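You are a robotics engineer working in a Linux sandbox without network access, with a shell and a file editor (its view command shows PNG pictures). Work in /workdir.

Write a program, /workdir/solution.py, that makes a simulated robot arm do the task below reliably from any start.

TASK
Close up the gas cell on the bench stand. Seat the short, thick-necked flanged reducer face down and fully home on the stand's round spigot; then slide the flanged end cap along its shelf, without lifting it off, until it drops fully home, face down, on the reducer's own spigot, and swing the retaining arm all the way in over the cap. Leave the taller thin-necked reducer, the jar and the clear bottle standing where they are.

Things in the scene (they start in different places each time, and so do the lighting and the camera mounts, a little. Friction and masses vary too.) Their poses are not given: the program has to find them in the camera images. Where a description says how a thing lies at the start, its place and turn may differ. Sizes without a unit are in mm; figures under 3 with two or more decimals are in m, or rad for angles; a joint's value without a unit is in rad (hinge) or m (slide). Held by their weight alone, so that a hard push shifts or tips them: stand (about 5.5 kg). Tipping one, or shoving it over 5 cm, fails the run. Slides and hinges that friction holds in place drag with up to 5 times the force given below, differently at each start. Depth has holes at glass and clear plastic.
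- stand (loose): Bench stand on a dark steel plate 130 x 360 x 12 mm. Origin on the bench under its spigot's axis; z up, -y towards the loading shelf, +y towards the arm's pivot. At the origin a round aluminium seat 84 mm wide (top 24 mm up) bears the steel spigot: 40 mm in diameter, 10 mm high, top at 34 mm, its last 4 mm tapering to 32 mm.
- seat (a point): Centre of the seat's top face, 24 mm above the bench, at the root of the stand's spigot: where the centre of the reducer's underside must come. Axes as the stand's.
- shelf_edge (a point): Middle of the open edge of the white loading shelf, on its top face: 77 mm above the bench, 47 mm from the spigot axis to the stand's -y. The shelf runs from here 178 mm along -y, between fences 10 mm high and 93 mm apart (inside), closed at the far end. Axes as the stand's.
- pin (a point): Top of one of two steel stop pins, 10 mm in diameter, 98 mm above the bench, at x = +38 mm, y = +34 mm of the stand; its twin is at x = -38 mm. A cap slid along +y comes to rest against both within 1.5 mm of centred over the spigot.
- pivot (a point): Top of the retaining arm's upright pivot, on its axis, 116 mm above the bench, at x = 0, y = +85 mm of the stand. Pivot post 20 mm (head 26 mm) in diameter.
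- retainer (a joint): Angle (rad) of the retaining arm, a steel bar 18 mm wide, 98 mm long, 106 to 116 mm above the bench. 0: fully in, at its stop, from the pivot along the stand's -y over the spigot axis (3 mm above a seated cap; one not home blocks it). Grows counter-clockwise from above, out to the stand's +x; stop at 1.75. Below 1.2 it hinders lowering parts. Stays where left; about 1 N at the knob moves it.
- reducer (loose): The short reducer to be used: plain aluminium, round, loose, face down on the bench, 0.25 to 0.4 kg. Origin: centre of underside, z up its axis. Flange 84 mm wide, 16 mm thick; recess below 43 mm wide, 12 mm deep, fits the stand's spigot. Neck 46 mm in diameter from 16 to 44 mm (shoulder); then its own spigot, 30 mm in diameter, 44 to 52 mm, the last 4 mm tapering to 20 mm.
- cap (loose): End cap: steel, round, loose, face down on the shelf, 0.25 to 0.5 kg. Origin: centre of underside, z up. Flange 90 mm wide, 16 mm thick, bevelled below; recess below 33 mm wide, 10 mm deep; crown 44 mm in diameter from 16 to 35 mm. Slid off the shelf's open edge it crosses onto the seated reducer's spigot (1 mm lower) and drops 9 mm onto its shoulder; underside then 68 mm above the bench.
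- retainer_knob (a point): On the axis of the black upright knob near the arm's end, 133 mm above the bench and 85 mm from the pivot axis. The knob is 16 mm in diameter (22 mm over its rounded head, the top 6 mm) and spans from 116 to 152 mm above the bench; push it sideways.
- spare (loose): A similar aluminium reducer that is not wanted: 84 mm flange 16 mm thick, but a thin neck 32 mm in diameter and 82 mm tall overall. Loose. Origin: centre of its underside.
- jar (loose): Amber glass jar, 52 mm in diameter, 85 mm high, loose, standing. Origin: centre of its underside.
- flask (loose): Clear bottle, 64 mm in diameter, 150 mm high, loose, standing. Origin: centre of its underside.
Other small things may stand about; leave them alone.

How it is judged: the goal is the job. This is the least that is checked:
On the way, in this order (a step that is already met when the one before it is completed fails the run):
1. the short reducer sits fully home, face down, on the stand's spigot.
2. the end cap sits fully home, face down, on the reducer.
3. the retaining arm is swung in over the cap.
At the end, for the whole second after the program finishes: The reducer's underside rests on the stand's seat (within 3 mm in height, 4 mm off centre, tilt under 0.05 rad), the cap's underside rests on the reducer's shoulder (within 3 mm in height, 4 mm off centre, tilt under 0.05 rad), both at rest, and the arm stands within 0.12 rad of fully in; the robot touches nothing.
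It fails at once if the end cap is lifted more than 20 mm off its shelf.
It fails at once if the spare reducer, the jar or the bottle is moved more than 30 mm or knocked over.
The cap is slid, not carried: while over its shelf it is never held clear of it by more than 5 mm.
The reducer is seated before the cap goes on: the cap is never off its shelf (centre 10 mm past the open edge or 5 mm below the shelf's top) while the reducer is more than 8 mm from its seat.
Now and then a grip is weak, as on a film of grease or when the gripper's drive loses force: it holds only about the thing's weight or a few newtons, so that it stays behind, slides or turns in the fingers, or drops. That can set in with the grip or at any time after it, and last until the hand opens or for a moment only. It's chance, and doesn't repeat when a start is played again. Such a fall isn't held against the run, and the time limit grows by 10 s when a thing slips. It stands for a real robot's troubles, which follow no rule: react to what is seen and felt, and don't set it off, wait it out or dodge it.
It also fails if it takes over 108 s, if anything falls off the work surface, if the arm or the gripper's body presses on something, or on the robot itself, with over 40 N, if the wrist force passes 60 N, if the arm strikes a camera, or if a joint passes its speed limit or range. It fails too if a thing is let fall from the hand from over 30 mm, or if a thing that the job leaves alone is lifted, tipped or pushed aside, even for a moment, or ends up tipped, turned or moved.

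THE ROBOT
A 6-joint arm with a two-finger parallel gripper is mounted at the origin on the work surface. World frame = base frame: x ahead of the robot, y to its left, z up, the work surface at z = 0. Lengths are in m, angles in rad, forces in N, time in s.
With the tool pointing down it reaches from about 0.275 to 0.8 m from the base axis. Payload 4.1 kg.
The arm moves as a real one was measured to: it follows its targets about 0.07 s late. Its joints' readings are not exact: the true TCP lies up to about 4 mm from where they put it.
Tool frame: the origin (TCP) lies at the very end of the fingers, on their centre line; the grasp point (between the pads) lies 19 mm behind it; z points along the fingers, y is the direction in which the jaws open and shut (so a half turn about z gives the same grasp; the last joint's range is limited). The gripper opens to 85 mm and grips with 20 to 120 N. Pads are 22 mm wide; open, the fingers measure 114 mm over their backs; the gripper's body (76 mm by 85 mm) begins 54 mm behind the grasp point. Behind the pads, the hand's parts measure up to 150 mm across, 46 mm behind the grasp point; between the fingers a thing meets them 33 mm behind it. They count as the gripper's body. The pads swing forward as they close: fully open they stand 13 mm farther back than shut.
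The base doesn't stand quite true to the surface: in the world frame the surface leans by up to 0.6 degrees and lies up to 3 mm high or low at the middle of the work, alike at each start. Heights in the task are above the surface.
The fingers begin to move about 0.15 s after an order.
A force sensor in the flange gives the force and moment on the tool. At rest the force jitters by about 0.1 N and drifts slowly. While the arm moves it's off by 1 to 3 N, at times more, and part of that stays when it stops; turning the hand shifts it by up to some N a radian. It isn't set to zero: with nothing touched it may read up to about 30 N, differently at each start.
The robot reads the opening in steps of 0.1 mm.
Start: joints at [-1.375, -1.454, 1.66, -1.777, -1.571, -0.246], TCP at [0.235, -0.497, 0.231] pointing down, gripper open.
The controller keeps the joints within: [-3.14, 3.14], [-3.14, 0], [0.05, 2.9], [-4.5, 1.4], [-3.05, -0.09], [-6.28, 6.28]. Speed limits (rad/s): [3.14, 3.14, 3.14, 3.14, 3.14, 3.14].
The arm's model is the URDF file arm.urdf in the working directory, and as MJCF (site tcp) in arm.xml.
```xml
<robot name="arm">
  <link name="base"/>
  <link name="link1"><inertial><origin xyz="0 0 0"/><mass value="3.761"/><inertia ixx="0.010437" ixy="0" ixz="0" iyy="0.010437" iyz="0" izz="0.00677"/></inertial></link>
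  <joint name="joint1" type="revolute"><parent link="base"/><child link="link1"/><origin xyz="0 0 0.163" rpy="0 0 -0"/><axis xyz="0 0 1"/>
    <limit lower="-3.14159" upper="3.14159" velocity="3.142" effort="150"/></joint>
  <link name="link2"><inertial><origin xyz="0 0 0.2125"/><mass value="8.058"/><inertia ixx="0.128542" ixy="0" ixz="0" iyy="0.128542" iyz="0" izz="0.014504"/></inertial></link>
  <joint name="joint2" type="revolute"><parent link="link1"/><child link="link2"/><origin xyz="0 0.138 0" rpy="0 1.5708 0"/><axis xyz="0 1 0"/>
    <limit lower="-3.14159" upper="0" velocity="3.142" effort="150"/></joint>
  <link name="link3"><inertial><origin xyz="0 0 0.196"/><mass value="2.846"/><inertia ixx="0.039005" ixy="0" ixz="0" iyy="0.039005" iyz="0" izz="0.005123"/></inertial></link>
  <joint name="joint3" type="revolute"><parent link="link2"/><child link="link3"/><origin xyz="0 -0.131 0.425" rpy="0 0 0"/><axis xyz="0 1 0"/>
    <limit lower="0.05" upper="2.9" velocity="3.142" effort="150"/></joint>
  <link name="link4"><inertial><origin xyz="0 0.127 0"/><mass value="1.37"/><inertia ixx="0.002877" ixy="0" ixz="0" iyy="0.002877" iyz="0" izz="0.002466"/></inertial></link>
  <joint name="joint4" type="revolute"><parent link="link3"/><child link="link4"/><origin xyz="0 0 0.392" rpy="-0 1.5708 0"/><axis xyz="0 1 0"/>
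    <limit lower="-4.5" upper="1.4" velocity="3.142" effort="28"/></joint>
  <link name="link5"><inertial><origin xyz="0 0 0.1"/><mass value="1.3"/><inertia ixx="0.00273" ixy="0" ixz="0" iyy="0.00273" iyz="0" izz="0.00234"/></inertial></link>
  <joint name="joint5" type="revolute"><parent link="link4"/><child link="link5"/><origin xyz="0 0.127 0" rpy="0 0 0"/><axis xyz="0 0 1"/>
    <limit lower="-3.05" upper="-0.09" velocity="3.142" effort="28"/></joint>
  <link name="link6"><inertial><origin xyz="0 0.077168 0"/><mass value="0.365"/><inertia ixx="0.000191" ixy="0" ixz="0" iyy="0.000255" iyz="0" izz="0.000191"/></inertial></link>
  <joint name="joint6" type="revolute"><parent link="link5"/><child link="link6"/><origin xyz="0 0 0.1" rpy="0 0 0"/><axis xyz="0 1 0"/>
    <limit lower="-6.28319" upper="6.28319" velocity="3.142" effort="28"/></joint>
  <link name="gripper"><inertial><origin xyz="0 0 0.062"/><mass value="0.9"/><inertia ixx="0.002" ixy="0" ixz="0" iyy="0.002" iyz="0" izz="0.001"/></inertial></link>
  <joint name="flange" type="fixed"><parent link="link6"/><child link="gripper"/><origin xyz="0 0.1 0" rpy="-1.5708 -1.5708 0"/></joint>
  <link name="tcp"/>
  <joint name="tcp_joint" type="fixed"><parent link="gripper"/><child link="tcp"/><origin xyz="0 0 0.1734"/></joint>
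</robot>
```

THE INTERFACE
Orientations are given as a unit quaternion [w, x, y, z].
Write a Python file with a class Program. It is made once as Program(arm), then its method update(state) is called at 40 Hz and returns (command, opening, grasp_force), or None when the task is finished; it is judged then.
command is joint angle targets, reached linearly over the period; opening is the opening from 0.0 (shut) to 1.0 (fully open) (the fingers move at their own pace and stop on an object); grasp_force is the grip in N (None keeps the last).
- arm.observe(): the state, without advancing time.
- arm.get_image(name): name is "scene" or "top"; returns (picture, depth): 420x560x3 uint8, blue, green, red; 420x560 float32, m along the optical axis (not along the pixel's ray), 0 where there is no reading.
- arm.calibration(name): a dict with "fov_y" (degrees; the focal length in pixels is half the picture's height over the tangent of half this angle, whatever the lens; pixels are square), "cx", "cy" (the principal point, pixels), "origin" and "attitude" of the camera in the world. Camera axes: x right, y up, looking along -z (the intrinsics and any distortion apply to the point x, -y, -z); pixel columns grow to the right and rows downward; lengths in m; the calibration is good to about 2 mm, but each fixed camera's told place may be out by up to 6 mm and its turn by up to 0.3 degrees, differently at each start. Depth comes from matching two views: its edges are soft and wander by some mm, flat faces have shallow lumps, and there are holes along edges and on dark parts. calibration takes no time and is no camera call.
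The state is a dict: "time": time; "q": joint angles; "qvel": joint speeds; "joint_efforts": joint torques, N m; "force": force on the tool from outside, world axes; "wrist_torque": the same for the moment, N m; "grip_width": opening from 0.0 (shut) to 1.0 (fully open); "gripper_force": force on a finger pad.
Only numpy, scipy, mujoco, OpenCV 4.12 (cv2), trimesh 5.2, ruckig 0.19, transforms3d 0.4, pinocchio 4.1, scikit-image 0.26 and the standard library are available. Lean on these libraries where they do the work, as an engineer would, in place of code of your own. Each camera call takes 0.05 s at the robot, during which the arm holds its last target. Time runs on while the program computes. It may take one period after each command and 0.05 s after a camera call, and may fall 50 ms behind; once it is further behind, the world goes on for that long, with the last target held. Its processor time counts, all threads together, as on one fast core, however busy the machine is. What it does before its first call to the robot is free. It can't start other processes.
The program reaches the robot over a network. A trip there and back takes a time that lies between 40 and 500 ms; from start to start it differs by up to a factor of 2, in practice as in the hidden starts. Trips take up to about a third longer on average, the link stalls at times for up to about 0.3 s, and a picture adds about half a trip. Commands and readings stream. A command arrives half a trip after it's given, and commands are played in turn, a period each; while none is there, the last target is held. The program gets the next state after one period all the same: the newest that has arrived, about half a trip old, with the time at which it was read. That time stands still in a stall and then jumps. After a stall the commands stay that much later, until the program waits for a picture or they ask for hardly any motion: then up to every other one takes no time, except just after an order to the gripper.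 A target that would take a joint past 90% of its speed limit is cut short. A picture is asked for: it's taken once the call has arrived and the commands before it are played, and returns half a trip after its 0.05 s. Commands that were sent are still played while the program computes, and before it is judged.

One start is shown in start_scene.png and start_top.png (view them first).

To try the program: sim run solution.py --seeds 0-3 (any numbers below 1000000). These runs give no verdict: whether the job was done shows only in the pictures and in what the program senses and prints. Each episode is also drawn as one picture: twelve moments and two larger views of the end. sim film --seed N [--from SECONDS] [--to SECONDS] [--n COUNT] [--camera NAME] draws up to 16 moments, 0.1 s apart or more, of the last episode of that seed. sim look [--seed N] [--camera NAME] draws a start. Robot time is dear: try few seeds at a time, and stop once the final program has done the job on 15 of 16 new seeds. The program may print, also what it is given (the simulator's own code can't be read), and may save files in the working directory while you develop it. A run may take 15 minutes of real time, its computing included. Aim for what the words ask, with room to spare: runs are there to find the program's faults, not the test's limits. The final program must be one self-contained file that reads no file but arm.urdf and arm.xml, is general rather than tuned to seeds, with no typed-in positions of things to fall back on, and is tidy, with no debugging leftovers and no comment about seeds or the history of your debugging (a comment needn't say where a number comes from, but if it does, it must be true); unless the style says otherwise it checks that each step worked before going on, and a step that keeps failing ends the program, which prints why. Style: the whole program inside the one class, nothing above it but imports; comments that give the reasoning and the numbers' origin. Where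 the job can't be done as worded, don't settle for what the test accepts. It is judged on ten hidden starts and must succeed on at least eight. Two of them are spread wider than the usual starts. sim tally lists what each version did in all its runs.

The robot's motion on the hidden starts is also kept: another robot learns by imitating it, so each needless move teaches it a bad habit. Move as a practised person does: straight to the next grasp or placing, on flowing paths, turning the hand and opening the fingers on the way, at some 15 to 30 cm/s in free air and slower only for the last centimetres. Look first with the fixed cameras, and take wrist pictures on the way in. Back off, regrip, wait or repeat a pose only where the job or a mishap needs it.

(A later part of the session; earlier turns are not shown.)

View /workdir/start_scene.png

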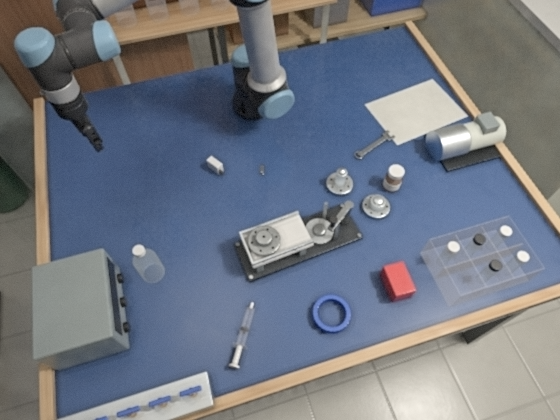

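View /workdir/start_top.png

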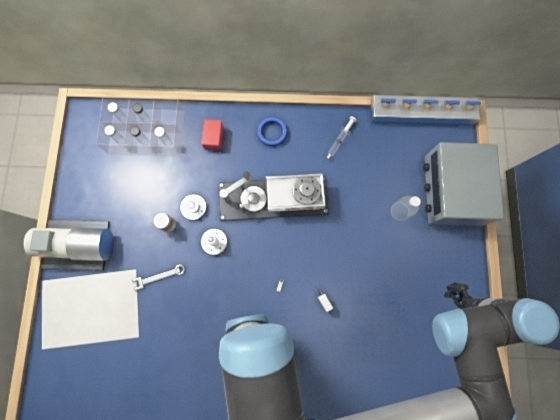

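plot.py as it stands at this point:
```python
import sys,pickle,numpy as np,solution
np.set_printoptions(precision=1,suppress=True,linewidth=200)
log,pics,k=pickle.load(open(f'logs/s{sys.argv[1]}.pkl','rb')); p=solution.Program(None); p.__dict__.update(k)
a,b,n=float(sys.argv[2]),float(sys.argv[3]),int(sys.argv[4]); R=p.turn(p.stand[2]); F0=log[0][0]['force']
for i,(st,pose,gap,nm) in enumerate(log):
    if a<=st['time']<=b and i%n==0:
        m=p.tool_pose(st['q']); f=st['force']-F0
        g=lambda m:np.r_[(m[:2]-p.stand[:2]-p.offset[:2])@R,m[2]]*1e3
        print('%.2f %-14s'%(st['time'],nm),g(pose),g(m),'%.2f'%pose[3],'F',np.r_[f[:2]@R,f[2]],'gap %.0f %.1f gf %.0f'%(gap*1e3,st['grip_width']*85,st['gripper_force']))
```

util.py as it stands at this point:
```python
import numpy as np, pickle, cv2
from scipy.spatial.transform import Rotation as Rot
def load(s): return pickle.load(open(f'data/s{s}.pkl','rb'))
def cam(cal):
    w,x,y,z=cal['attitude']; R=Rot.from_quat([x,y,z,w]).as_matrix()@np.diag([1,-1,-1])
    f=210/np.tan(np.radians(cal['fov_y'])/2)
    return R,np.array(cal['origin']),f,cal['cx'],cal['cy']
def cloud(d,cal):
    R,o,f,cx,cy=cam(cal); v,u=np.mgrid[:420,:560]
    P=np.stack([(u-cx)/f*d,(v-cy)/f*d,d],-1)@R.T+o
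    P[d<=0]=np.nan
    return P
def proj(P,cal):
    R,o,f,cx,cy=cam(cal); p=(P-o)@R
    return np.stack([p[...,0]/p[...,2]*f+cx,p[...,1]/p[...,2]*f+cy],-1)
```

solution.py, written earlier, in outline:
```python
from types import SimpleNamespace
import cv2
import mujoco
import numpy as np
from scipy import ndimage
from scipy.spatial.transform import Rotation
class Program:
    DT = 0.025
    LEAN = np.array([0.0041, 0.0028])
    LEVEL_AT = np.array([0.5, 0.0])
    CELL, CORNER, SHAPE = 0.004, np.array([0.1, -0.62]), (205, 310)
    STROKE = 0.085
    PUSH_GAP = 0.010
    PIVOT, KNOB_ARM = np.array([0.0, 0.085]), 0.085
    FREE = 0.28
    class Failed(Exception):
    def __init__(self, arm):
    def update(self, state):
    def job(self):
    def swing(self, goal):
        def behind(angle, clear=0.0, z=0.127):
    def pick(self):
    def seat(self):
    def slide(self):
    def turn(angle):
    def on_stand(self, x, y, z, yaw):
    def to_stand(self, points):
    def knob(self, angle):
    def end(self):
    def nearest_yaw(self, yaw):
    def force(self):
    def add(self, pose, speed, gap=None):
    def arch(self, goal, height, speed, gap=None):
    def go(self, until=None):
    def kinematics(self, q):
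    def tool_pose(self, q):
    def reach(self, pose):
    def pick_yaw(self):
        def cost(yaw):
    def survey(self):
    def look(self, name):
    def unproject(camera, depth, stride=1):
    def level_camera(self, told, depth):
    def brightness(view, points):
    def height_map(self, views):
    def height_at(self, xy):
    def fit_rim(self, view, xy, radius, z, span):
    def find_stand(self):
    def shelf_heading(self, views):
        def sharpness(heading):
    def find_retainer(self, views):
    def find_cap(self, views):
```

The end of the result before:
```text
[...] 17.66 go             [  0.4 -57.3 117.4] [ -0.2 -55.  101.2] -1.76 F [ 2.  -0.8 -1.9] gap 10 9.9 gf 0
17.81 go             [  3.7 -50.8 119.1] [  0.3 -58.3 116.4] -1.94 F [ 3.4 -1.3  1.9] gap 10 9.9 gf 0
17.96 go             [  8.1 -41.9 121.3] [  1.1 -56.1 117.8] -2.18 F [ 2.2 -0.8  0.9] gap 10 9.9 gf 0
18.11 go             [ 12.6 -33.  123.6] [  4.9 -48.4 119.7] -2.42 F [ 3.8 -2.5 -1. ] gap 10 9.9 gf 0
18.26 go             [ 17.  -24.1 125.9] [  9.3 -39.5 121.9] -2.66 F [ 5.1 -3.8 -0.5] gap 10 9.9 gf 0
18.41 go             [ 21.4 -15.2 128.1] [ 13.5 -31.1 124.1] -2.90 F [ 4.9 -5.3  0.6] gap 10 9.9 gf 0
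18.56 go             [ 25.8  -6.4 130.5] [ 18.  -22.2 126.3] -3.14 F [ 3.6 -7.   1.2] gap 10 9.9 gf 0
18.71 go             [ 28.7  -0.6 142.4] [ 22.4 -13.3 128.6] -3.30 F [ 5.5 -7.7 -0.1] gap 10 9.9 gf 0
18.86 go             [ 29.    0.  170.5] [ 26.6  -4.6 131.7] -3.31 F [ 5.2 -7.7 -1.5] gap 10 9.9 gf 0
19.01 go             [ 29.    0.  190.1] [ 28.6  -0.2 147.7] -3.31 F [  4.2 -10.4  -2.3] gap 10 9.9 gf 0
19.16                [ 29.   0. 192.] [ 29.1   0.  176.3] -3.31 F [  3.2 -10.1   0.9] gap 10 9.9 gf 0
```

```bash
cd /workdir; python3 plot.py 0 13.0 13.7 1; python3 plot.py 0 16.4 17.6 1; cat > pv.py <<'E'
import sys,pickle,numpy as np,solution,cv2
rows=[]
for sd in sys.argv[1].split(','):
    log,pics,k=pickle.load(open(f'logs/s{sd}.pkl','rb')); row=[]
    for i in map(int,sys.argv[2].split(',')):
        n,_,(im,d),cal,pose=pics[i]; c=k['cameras'][n]
        l=(np.r_[k['stand'][:2],.11]-c.origin)@c.axes; u,v=(l[:2]/l[2]*c.focal+c.centre).astype(int)
        row.append(cv2.resize(im[v-45:v+35,u-40:u+40],None,fx=5,fy=5,interpolation=cv2.INTER_CUBIC))
        if len(sys.argv)>3:
            V,U=np.mgrid[:420,:560]; z=(np.dstack([(U-c.centre[0])/c.focal*d,(V-c.centre[1])/c.focal*d,d])@c.axes.T+c.origin)[...,2]
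            h=cv2.applyColorMap(np.clip(z/.25*255,0,255).astype(np.uint8),cv2.COLORMAP_TURBO); h[d<=0]=0
            row.append(cv2.resize(h[v-45:v+35,u-40:u+40],None,fx=5,fy=5,interpolation=0))
    rows.append(np.hstack(row))
cv2.imwrite('a.png',np.vstack(rows))
E
python3 pv.py 0 2,3 d
```

View /workdir/a.png

View /workdir/pics/film_15_0.png

```text
13.00 seat/go        [-0.   0.  41.4] [-0.1  0.2 44.2] -1.74 F [ 4.6  0.  -1.4] gap 0 43.8 gf 61
13.03 seat/go        [-0.   0.  41.2] [-0.1  0.2 44. ] -1.74 F [ 4.5 -0.3 -1.4] gap 0 43.8 gf 61
13.05 seat/go        [-0.   0.  40.9] [-0.1  0.2 43.7] -1.74 F [ 4.6  0.1 -1.3] gap 0 43.8 gf 61
13.07 seat/go        [-0.   0.  40.7] [-0.   0.2 43.5] -1.74 F [ 4.9  0.6 -1.3] gap 0 43.8 gf 61
13.10 seat/go        [-0.   0.  40.4] [-0.   0.2 43.2] -1.74 F [ 4.5  0.9 -1.5] gap 0 43.8 gf 61
13.12 seat/go        [-0.   0.  40.2] [-0.   0.2 43. ] -1.74 F [ 4.2  0.4 -0.9] gap 0 43.8 gf 61
13.15 seat/go        [-0.   0.  39.9] [-0.   0.2 42.7] -1.74 F [2.9 3.  3.5] gap 0 43.8 gf 61
13.18 seat           [-0.   0.  39.9] [-0.   0.3 42.6] -1.74 F [-1.5  4.4 10.2] gap 66 43.8 gf 62
13.20 seat           [-0.   0.  39.9] [ 0.   0.4 42.5] -1.74 F [-4.3  4.1 15.3] gap 66 43.8 gf 63
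13.22 seat           [-0.   0.  39.9] [ 0.   0.4 42.5] -1.74 F [-5.9  4.2 17.7] gap 66 43.8 gf 63
13.25 seat           [-0.   0.  39.9] [ 0.   0.3 42.4] -1.74 F [-9.   4.8 23.4] gap 66 43.8 gf 63
13.28 seat           [-0.   0.  39.9] [ 0.1  0.3 42.4] -1.74 F [-11.4   5.1  27.3] gap 66 43.8 gf 63
13.30 seat           [-0.   0.  39.9] [ 0.1  0.3 42.3] -1.74 F [-13.7   5.4  31.5] gap 66 43.8 gf 64
13.32 seat           [-0.   0.  39.9] [ 0.1  0.3 42.2] -1.74 F [-16.4   5.8  36.1] gap 66 43.8 gf 64
13.35 seat           [-0.   0.  39.9] [ 0.1  0.3 42.2] -1.74 F [-18.8   6.5  40.6] gap 66 43.8 gf 65
13.38 seat           [-0.   0.  39.9] [ 0.2  0.3 42.2] -1.74 F [-16.7   6.5  41.1] gap 66 43.8 gf 65
13.40 seat           [-0.   0.  39.9] [ 0.3  0.2 42.1] -1.74 F [-17.4   6.4  43.7] gap 66 43.8 gf 65
13.43 seat           [-0.   0.  39.9] [ 0.5  0.2 42.1] -1.74 F [-17.6   6.9  45. ] gap 66 43.8 gf 65
13.45 seat           [-0.   0.  39.9] [ 0.5  0.2 42.1] -1.74 F [-18.    7.   44.8] gap 66 43.8 gf 65
13.47 seat           [-0.   0.  39.9] [ 0.6  0.2 42.1] -1.74 F [-18.2   6.7  44.2] gap 66 43.8 gf 65
13.50 seat           [-0.   0.  39.9] [ 0.6  0.2 42.1] -1.74 F [-17.9   6.8  43.8] gap 66 43.8 gf 65
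13.53 seat           [-0.   0.  39.9] [ 0.6  0.2 42.1] -1.74 F [-17.7   6.7  43.7] gap 66 43.8 gf 65
13.55 seat           [-0.   0.  39.9] [ 0.6  0.2 42. ] -1.74 F [0.8 2.2 5.8] gap 66 45.2 gf 3
13.57 seat           [-0.   0.  39.9] [ 0.5  0.1 41.4] -1.74 F [ 3.1 -1.7 -0.5] gap 66 48.4 gf 0
13.60 seat           [-0.   0.  39.9] [ 0.2  0.1 40.8] -1.74 F [ 3.1 -1.5 -0.4] gap 66 52.1 gf 0
13.62 slide/go       [-0.  0. 40.] [ 0.1  0.1 40.4] -1.74 F [ 3.2 -1.9 -0.6] gap 66 55.7 gf 0
13.65 slide/go       [-0.   0.  40.1] [ 0.   0.  40.2] -1.74 F [ 3.1 -2.  -0.6] gap 66 59.3 gf 0
13.68 slide/go       [-0.   0.  40.6] [ 0.   0.  40.1] -1.74 F [ 3.3 -1.7 -0.2] gap 66 62.9 gf 0
13.70 slide/go       [-0.   0.  41.6] [ 0.  0. 40.] -1.74 F [ 3.5 -1.8 -0.2] gap 66 65.4 gf 0
16.40 slide/go       [  0.  -91.4  99. ] [  -0.1 -120.8   98.9] -1.74 F [ 2.2 -4.5 -1.7] gap 10 9.9 gf 1
16.40 slide/go       [ -0.  -88.9  99. ] [  -0.1 -120.8   98.9] -1.74 F [ 2.2 -4.5 -1.7] gap 10 9.9 gf 1
16.40 slide/go       [ -0.  -86.4  99. ] [  -0.1 -120.8   98.9] -1.74 F [ 2.2 -4.5 -1.7] gap 10 9.9 gf 1
16.40 slide/go       [  0.  -83.9  99. ] [  -0.1 -120.8   98.9] -1.74 F [ 2.2 -4.5 -1.7] gap 10 9.9 gf 1
16.50 slide/go       [  0.  -81.4  99. ] [  -0.1 -110.8   98.9] -1.74 F [ 3.7 -3.  -1.7] gap 10 9.9 gf 1
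16.52 slide/go       [  0.  -78.9  99. ] [  -0.1 -108.3   98.9] -1.74 F [ 3.1 -3.3 -1.4] gap 10 9.9 gf 1
16.55 slide/go       [  0.  -76.4  99. ] [  -0.1 -105.8   99. ] -1.74 F [ 2.9 -2.9 -1.5] gap 10 9.9 gf 1
16.57 slide/go       [ -0.  -73.9  99. ] [  -0.  -103.6   99. ] -1.74 F [ 3.1 -1.  -1.5] gap 10 9.9 gf 1
16.60 slide/go       [ -0.  -71.4  99. ] [  -0.  -102.2   99. ] -1.74 F [ 2.9 -2.2 -1.1] gap 10 9.9 gf 1
16.62 slide/go       [ -0.  -68.9  99. ] [  -0.  -101.1   99. ] -1.74 F [ 2.4 -5.8 -1. ] gap 10 9.9 gf 2
16.65 slide/go       [ -0.  -66.4  99. ] [  0.  -99.5  99.1] -1.74 F [ 3.  -5.3 -0.3] gap 10 9.9 gf 2
16.68 slide/go       [  0.  -63.9  99. ] [  0.  -97.4  99.1] -1.74 F [ 2.8 -4.8  0.3] gap 10 9.9 gf 2
16.70 slide/go       [ -0.  -61.5  99. ] [ -0.  -95.1  99. ] -1.74 F [ 1.9 -4.2 -0. ] gap 10 9.9 gf 2
16.73 slide/go       [  0.  -59.3  99. ] [ -0.  -92.7  99.1] -1.74 F [ 3.  -4.1  0.2] gap 10 9.9 gf 2
16.75 slide/go       [ -0.  -57.2  99. ] [  0.  -90.2  99.1] -1.74 F [ 2.6 -5.4  1.6] gap 10 9.9 gf 2
16.77 slide/go       [  0.  -55.4  99. ] [  0.1 -87.8  99.2] -1.74 F [ 2.9 -6.4  2.5] gap 10 9.9 gf 2
16.80 slide/go       [ -0.  -53.8  99. ] [  0.1 -85.4  99.3] -1.74 F [ 3.5 -6.8  3.7] gap 10 9.9 gf 3
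16.82 slide/go       [ -0.  -52.5  99. ] [  0.2 -83.   99.4] -1.74 F [ 3.7 -7.6  6.9] gap 10 9.9 gf 4
16.85 swing/go       [  0.  -52.5  99. ] [  0.3 -80.7  99.6] -1.74 F [  3.4 -13.2   6.9] gap 10 9.9 gf 6
17.26 swing/go       [  0.  -52.5  99. ] [  0.  -52.6  99.1] -1.74 F [ 3.  -3.6 -1.1] gap 10 9.9 gf 1
17.28 swing/go       [  0.  -52.7  99.1] [ -0.  -52.6  99. ] -1.74 F [ 3.1 -3.4 -1.1] gap 10 9.9 gf 1
17.31 swing/go       [  0.  -52.9  99.1] [ -0.  -52.6  99. ] -1.74 F [ 2.8 -3.5 -1.2] gap 10 9.9 gf 1
17.33 swing/go       [ -0.  -53.3  99.3] [ -0.  -52.7  99. ] -1.74 F [ 3.  -3.3 -1.2] gap 10 9.9 gf 1
17.36 swing/go       [ -0.  -53.9  99.7] [ -0.  -52.7  99. ] -1.74 F [ 2.9 -3.5 -1.1] gap 10 9.9 gf 1
17.38 swing/go       [ -0.  -54.6 100.3] [ -0.  -52.7  99. ] -1.74 F [ 3.2 -3.4 -1. ] gap 10 9.9 gf 1
17.41 swing/go       [ -0.  -55.4 101.4] [ -0.  -52.7  99. ] -1.74 F [ 3.2 -3.2 -1.2] gap 10 9.9 gf 1
17.43 swing/go       [ -0.  -56.2 103.2] [ -0.  -52.7  99. ] -1.74 F [ 3.1 -3.4 -1.2] gap 10 9.9 gf 1
17.45 swing/go       [ -0.  -56.9 105.6] [ -0.  -52.7  99. ] -1.74 F [ 2.9 -3.3 -1. ] gap 10 9.9 gf 1
17.48 swing/go       [ -0.  -57.5 108.8] [ -0.  -52.7  99. ] -1.74 F [ 3.  -3.1 -1.4] gap 10 9.9 gf 1
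17.51 swing/go       [ -0.  -57.9 112.7] [ -0.  -52.8  99.1] -1.74 F [ 3.2 -3.1 -1.5] gap 10 9.9 gf 1
17.53 swing/go       [ -0.  -58.2 117.2] [ -0.  -52.9  99.1] -1.74 F [ 3.2 -2.  -2.2] gap 10 9.9 gf 0
17.56 go             [  0.  -58.2 117.2] [ -0.  -53.1  99.2] -1.74 F [ 2.6 -1.5 -1.8] gap 10 9.9 gf 0
17.58 go             [  0.  -58.2 117.2] [ -0.1 -53.3  99.3] -1.74 F [ 2.9 -1.  -1.8] gap 10 9.9 gf 0
```

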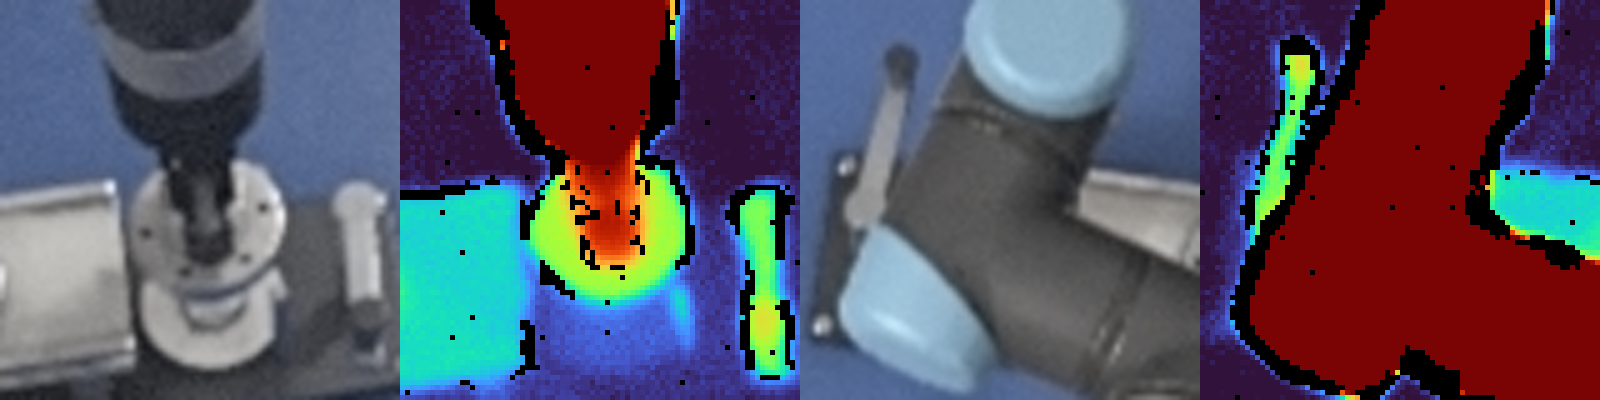

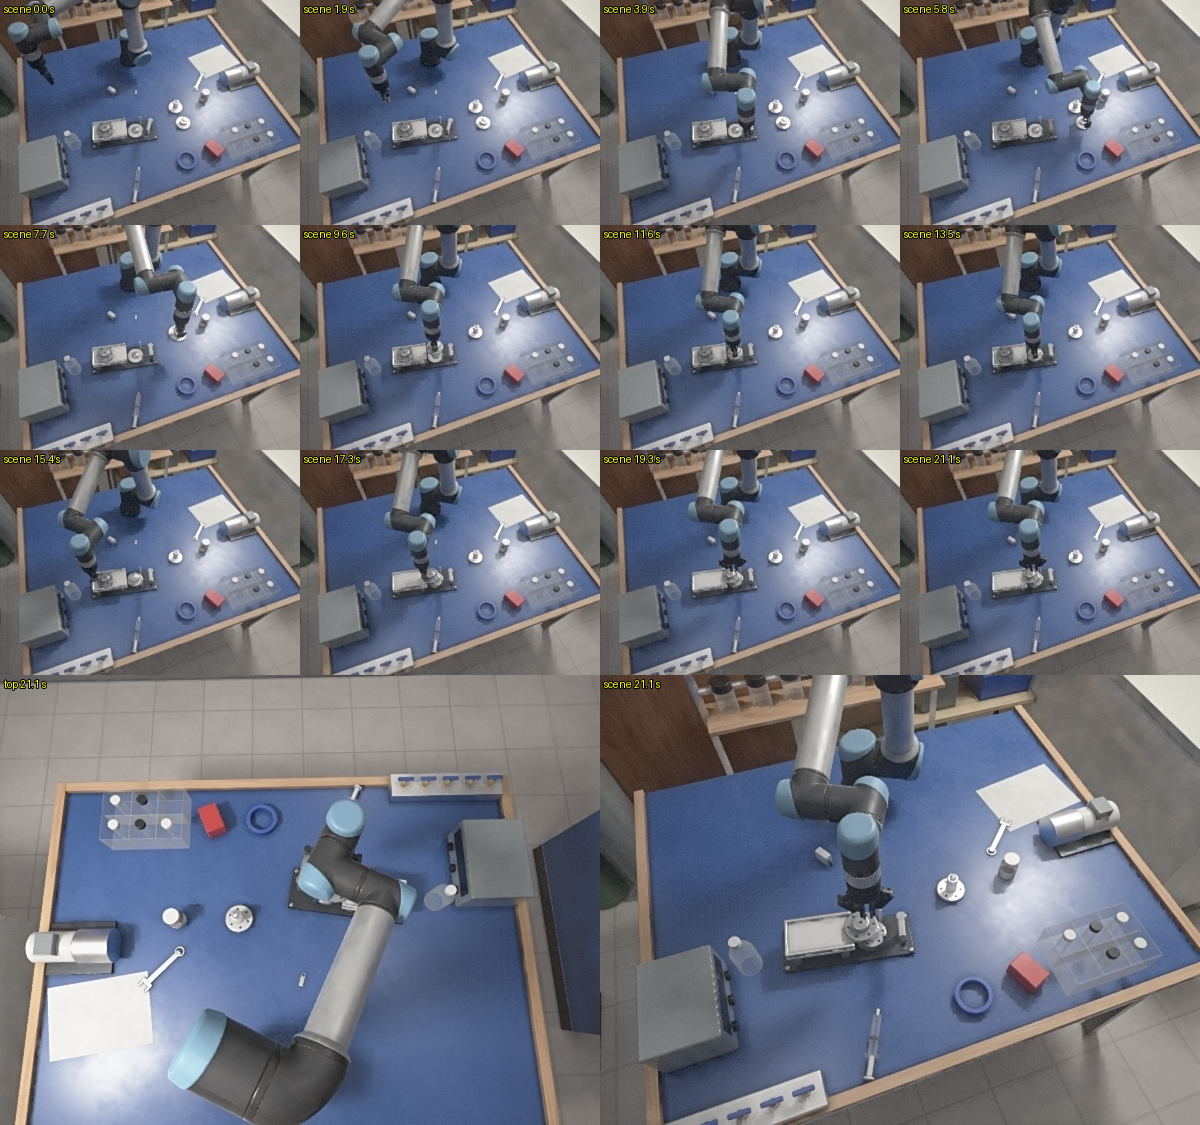

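```bash
cd /workdir; python3 plot.py 0 15.3 15.9 1 | cut -c1-120;  python3 pv.py 0 4,5 d; python3 - <<'E'
import pickle,numpy as np,solution
from types import SimpleNamespace as NS
log,pics,k=pickle.load(open('logs/s0.pkl','rb')); p=solution.Program(None); p.__dict__.update(k)
for i in (4,5):
    n,_,(im,d),cal,pose=pics[i]; p.arm=NS(get_image=lambda n:(im,d)); v=p.look(n)
    xy,s=p.fit_rim(v,p.stand[:2]+p.turn(p.stand[2])@[0,-.02],.045,.093,.02); print(p.to_stand(xy)*1e3,s)
E
sim film --seed 0 --from 16.2 --to 17.3 --n 12 --camera scene
```

View /workdir/a.png

```text
15.30 slide/go       [  -0.  -195.3   99. ] [   0.  -196.6  123.6] -1.74 F [ 2.7 -2.5 -0.4] gap 10 9.9 gf 0
15.32 slide/go       [   0. -194.   99.] [  -0.  -198.2  119.3] -1.74 F [ 1.8 -1.4 -1.1] gap 10 9.9 gf 0
15.35 slide/go       [  -0.  -192.6   99. ] [  -0.1 -199.4  115.2] -1.74 F [ 3.7 -2.5 -2.1] gap 10 9.9 gf 0
15.38 slide/go       [   0.  -191.1   99. ] [  -0.1 -200.2  111.5] -1.74 F [ 3.9 -3.  -0.7] gap 10 9.9 gf 0
15.40 slide/go       [   0.  -189.5   99. ] [  -0.2 -200.5  108.1] -1.74 F [ 3.2 -1.9 -0.7] gap 10 9.9 gf 0
15.43 slide/go       [  -0.  -187.7   99. ] [  -0.3 -200.5  105.4] -1.74 F [ 4.5 -1.3 -0.8] gap 10 9.9 gf 0
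15.45 slide/go       [  -0.  -185.7   99. ] [  -0.2 -200.2  103.2] -1.74 F [ 3.5 -0.5 -0.6] gap 10 9.9 gf 0
15.47 slide/go       [  -0.  -183.5   99. ] [  -0.3 -199.7  101.5] -1.74 F [ 2.6 -1.9 -0.9] gap 10 9.9 gf 0
15.50 slide/go       [  -0.  -181.2   99. ] [  -0.3 -199.   100.3] -1.74 F [ 3.  -2.  -0.3] gap 10 9.9 gf 0
15.53 slide/go       [  -0.  -178.8   99. ] [  -0.2 -198.2   99.6] -1.74 F [ 3.  -2.1 -1.2] gap 10 9.9 gf 0
15.55 slide/go       [  -0.  -176.4   99. ] [  -0.2 -197.2   99.1] -1.74 F [ 3.1 -2.6 -1.2] gap 10 9.9 gf 0
15.57 slide/go       [  -0.  -173.9   99. ] [  -0.2 -196.    98.9] -1.74 F [ 3.7 -2.6 -0.2] gap 10 9.9 gf 0
15.60 slide/go       [  -0.  -171.4   99. ] [  -0.1 -194.8   98.8] -1.74 F [ 4.1 -2.  -0.2] gap 10 9.9 gf 0
15.62 slide/go       [  -0.  -168.9   99. ] [  -0.1 -194.    98.8] -1.74 F [ 5.2 -1.4  0.5] gap 10 9.9 gf 0
15.65 slide/go       [  -0.  -166.4   99. ] [  -0.1 -192.1   98.8] -1.74 F [ 4.7 -2.  -1. ] gap 10 9.9 gf 0
15.68 slide/go       [  -0.  -163.9   99. ] [  -0.1 -190.6   98.9] -1.74 F [ 4.4 -1.2 -0.6] gap 10 9.9 gf 0
15.70 slide/go       [  -0.  -161.4   99. ] [  -0.  -188.8   98.9] -1.74 F [ 3.6 -1.   0.4] gap 10 9.9 gf 0
15.72 slide/go       [  -0.  -158.9   99. ] [  -0.  -187.1   99. ] -1.74 F [ 5.5 -5.7 -0.3] gap 10 9.9 gf 2
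15.75 slide/go       [  -0.  -156.4   99. ] [  -0.  -185.2   99. ] -1.74 F [ 4.7 -4.2 -1.2] gap 10 9.9 gf 1
15.78 slide/go       [  -0.  -153.9   99. ] [  -0. -183.   99.] -1.74 F [ 3.4 -3.4 -1.7] gap 10 9.9 gf 1
15.80 slide/go       [  -0.  -151.4   99. ] [  -0.  -180.7   99. ] -1.74 F [ 3.4 -3.4 -1.5] gap 10 9.9 gf 1
15.82 slide/go       [  -0.  -148.9   99. ] [  -0.  -178.3   99. ] -1.74 F [ 3.1 -4.1 -1.2] gap 10 9.9 gf 1
15.85 slide/go       [  -0.  -146.4   99. ] [  -0.  -175.9   99. ] -1.74 F [ 2.9 -3.9 -1. ] gap 10 9.9 gf 1
15.87 slide/go       [  -0.  -143.9   99. ] [  -0.  -174.2   99. ] -1.74 F [ 3.5 -2.6 -1.5] gap 10 9.9 gf 1
15.90 slide/go       [  -0.  -141.4   99. ] [  -0.  -170.9   99. ] -1.74 F [ 3.5 -3.2 -1.6] gap 10 9.9 gf 1
[  0.4298571  -24.28896525] 0.30891818
[  1.13484797 -20.11009125] 0.3333878
picture: /workdir/pics/part_0_0.png
```

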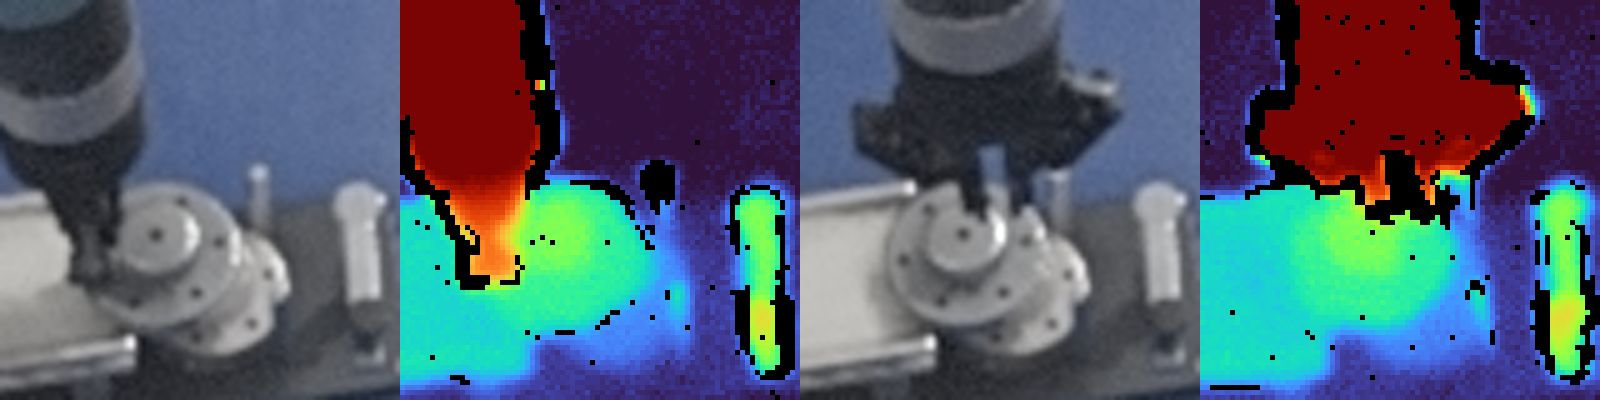

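```bash
cd /workdir; cat > v5.py <<'E'
from util import *; import solution
class Arm:
    def __init__(s,d): s.d=d; s.k='0'
    def get_image(s,n): return s.d[n+s.k]
    def calibration(s,n): return s.d['cal'+n]
ims=[]
for sd in range(12):
    a=Arm(load(sd)); p=solution.Program(a); p.survey()
    for n in ('top','scene'):
        v=p.look(n); X,Y=np.mgrid[.065:-.065:-.0005,.065:-.065:-.0005]
        xy=p.stand[:2]+np.dstack([X,Y+p.cap])@p.turn(p.stand[2]).T
        ims.append(p.brightness(v,np.dstack([xy,X*0+.093])))
cv2.imwrite('a.png',np.vstack([np.hstack(ims[i:i+6]) for i in range(0,24,6)]))
E
python3 v5.py
```

View /workdir/a.png

```text
[ WARN:0@3.592] global loadsave.cpp:1063 imwrite_ Unsupported depth image for selected encoder is fallbacked to CV_8U.
```

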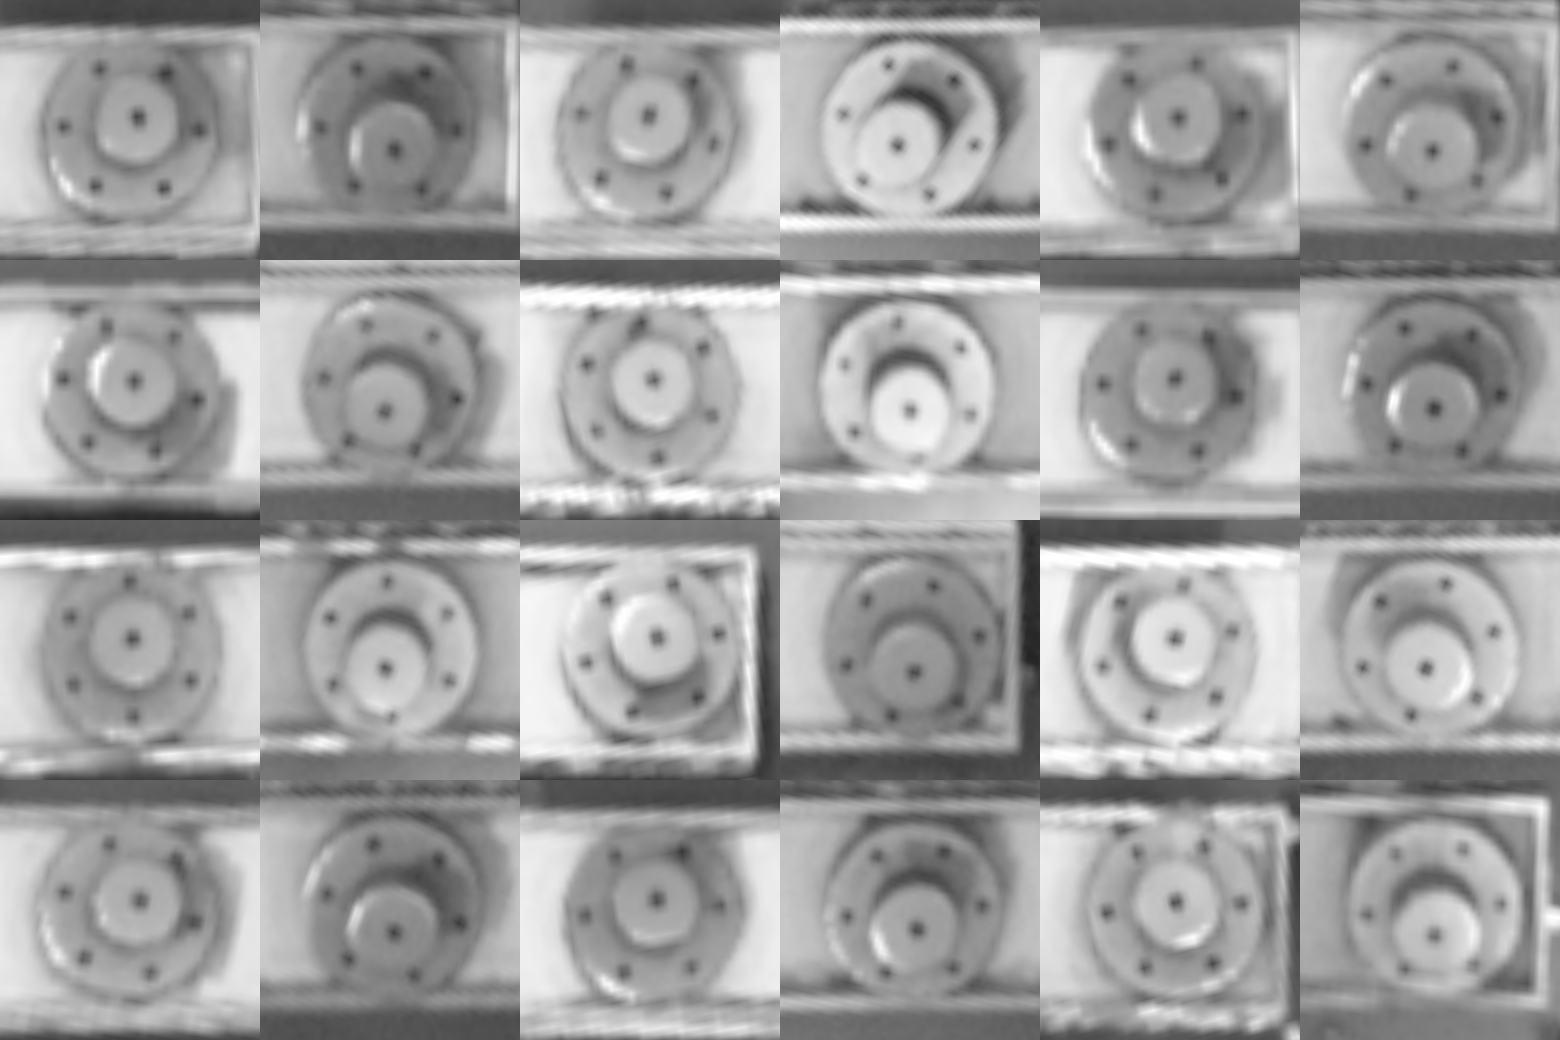

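```bash
cd /workdir; cat > v6.py <<'E'
from util import *; import solution,pickle,time
from scipy import ndimage
from types import SimpleNamespace as NS
np.set_printoptions(precision=1,suppress=True,linewidth=200)
class Arm:
    def __init__(s,d): s.d=d; s.k='0'
    def get_image(s,n): return s.d[n+s.k]
    def calibration(s,n): return s.d['cal'+n]
def fit_holes(self,view,xy,radius,z,span):
    step=.0005; n=round(span/step); half=n+round((radius+.008)/step)
    grid=np.moveaxis(np.mgrid[-half:half+1,-half:half+1],0,-1)*step+xy
    patch=cv2.GaussianBlur(self.brightness(view,np.dstack([grid,np.full(grid.shape[:2],z)])),(0,0),4)
    a,b,c=[cv2.Sobel(patch,-1,*o) for o in ((2,0),(1,1),(0,2))]
    pits=np.tanh(np.maximum((a+c)/2-np.hypot((a-c)/2,b),0)/2)
    best=(-1,xy)
    for phase in np.radians(np.arange(0,60,2)):
        holes=phase+np.arange(6)*np.pi/3
        sc=sum(cv2.getRectSubPix(pits,(2*n+1,2*n+1),(half+radius/step*np.sin(h),half+radius/step*np.cos(h))) for h in holes)/6
        if sc.max()>best[0]: best=(sc.max(),xy+(np.array(np.unravel_index(sc.argmax(),sc.shape))-n)*step)
    return best[1],best[0]
S=[];T=[]
for sd in range(12):
    a=Arm(load(sd)); p=solution.Program(a); p.survey(); o=[]
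    for n in ('top','scene'):
        v=p.look(n); c=p.stand[:2]+p.turn(p.stand[2])@[0,p.cap]
        S.append([fit_holes(p,v,c,r,.093,.01)[1] for r in np.arange(.031,.037,.0005)])
        T.append([fit_holes(p,v,p.reducer,r,.016,.01)[1] for r in np.arange(.029,.036,.0005)])
        t=time.time(); xy,s=fit_holes(p,v,c,.034,.093,.01); t=time.time()-t
        r,s2=fit_holes(p,v,p.reducer,.0325,.016,.01); r0,_=p.fit_rim(v,p.reducer,.042,.016,.01)
        o+=[p.to_stand(xy)*1e3,'%.2f'%s,(r-r0)*1e3,'%.2f |'%s2]
    print(sd,*o,t)
print(np.mean(S,0)*100,np.mean(T,0)*100)
log,pics,k=pickle.load(open('logs/s0.pkl','rb')); p=solution.Program(None); p.__dict__.update(k)
for i,r,z,y in ((2,.0325,.126,0),(4,.034,.093,-.02),(5,.034,.093,-.02)):
    n,_,(im,d),cal,pose=pics[i]; p.arm=NS(get_image=lambda n:(im,d)); v=p.look(n)
    xy,s=fit_holes(p,v,p.stand[:2]+p.turn(p.stand[2])@[0,y],r,z,.012); print(p.to_stand(xy)*1e3,s,(xy-p.stand[:2])*1e3)
    R=np.linalg.norm(v.points[:,:2]-xy,axis=1); Q=v.points[(R>.027)&(R<.038)&(abs(v.points[:,2]-z)<.02)]; print(len(Q),np.percentile(Q[:,2],[10,25,50,75,90])*1e3)
E
python3 v6.py
```

```text
0 [   0.6 -157.5] 0.92 [1.1 0.5] 0.79 | [   0.9 -156.4] 0.81 [-0.1  0. ] 0.62 | 0.005002021789550781
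1 [   0.3 -121.2] 0.88 [1.3 1. ] 0.73 | [   0.1 -122.2] 0.97 [-0.6  0.5] 0.58 | 0.00497126579284668
2 [   0.5 -162. ] 0.84 [ 0.6 -0.1] 0.90 | [   0.1 -159.5] 0.89 [-1.6  0.9] 0.65 | 0.005608081817626953
3 [   0.5 -142. ] 0.87 [-0.5 -0.6] 0.74 | [   1. -142.] 0.87 [-1.3  1.6] 0.47 | 0.005142927169799805
4 [   0.5 -123.1] 0.92 [1.4 1.3] 0.77 | [  -0.2 -122.2] 0.89 [-0.4  2.2] 0.54 | 0.005158185958862305
5 [  -0.5 -145.3] 0.85 [1.1 0.6] 0.75 | [   0.1 -147.3] 0.89 [7.4 4.4] 0.22 | 0.0055027008056640625
6 [   0.5 -130.8] 0.88 [1.1 0.5] 0.93 | [   0.5 -130.3] 0.92 [0.2 0.5] 0.49 | 0.0053141117095947266
7 [   1.1 -172. ] 0.96 [-0.6  0.5] 0.92 | [  -0.4 -172.2] 0.88 [-1.6  1.5] 0.45 | 0.007327556610107422
8 [   0.2 -144.3] 0.94 [1.1 0.8] 0.86 | [   0.6 -144.9] 0.97 [-1.1  1.7] 0.57 | 0.0056803226470947266
9 [   1.  -118.1] 0.87 [0.7 0.3] 0.89 | [   0.3 -120. ] 0.84 [0.1 0.2] 0.56 | 0.00745081901550293
10 [  -0.8 -128.6] 0.84 [0.6 0.4] 0.92 | [  -0.7 -129.6] 0.90 [ -6.8 -11.7] 0.25 | 0.005266666412353516
11 [   1.  -168.2] 0.93 [1.  0.5] 0.76 | [   0.4 -167.8] 0.88 [-0.5  1. ] 0.67 | 0.008105993270874023
[42.6 58.9 74.3 83.  87.4 89.  89.2 87.6 83.7 74.9 58.9 41.9] [31.4 38.3 47.9 56.4 62.4 65.7 67.1 66.8 64.6 59.2 49.3 37.6 31.5 28. ]
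[3.2 2.1] 0.5893089 [3.5 1.5]
198 [116.9 122.3 126.  129.3 134. ]
[  0.5 -26. ] 0.5841184 [ -3.9 -25.7]
189 [88.7 91.7 93.8 95.9 99.6]
[  0. -23.] 0.76286393 [ -3.9 -22.7]
213 [89.6 91.2 93.5 96.3 98.9]
```

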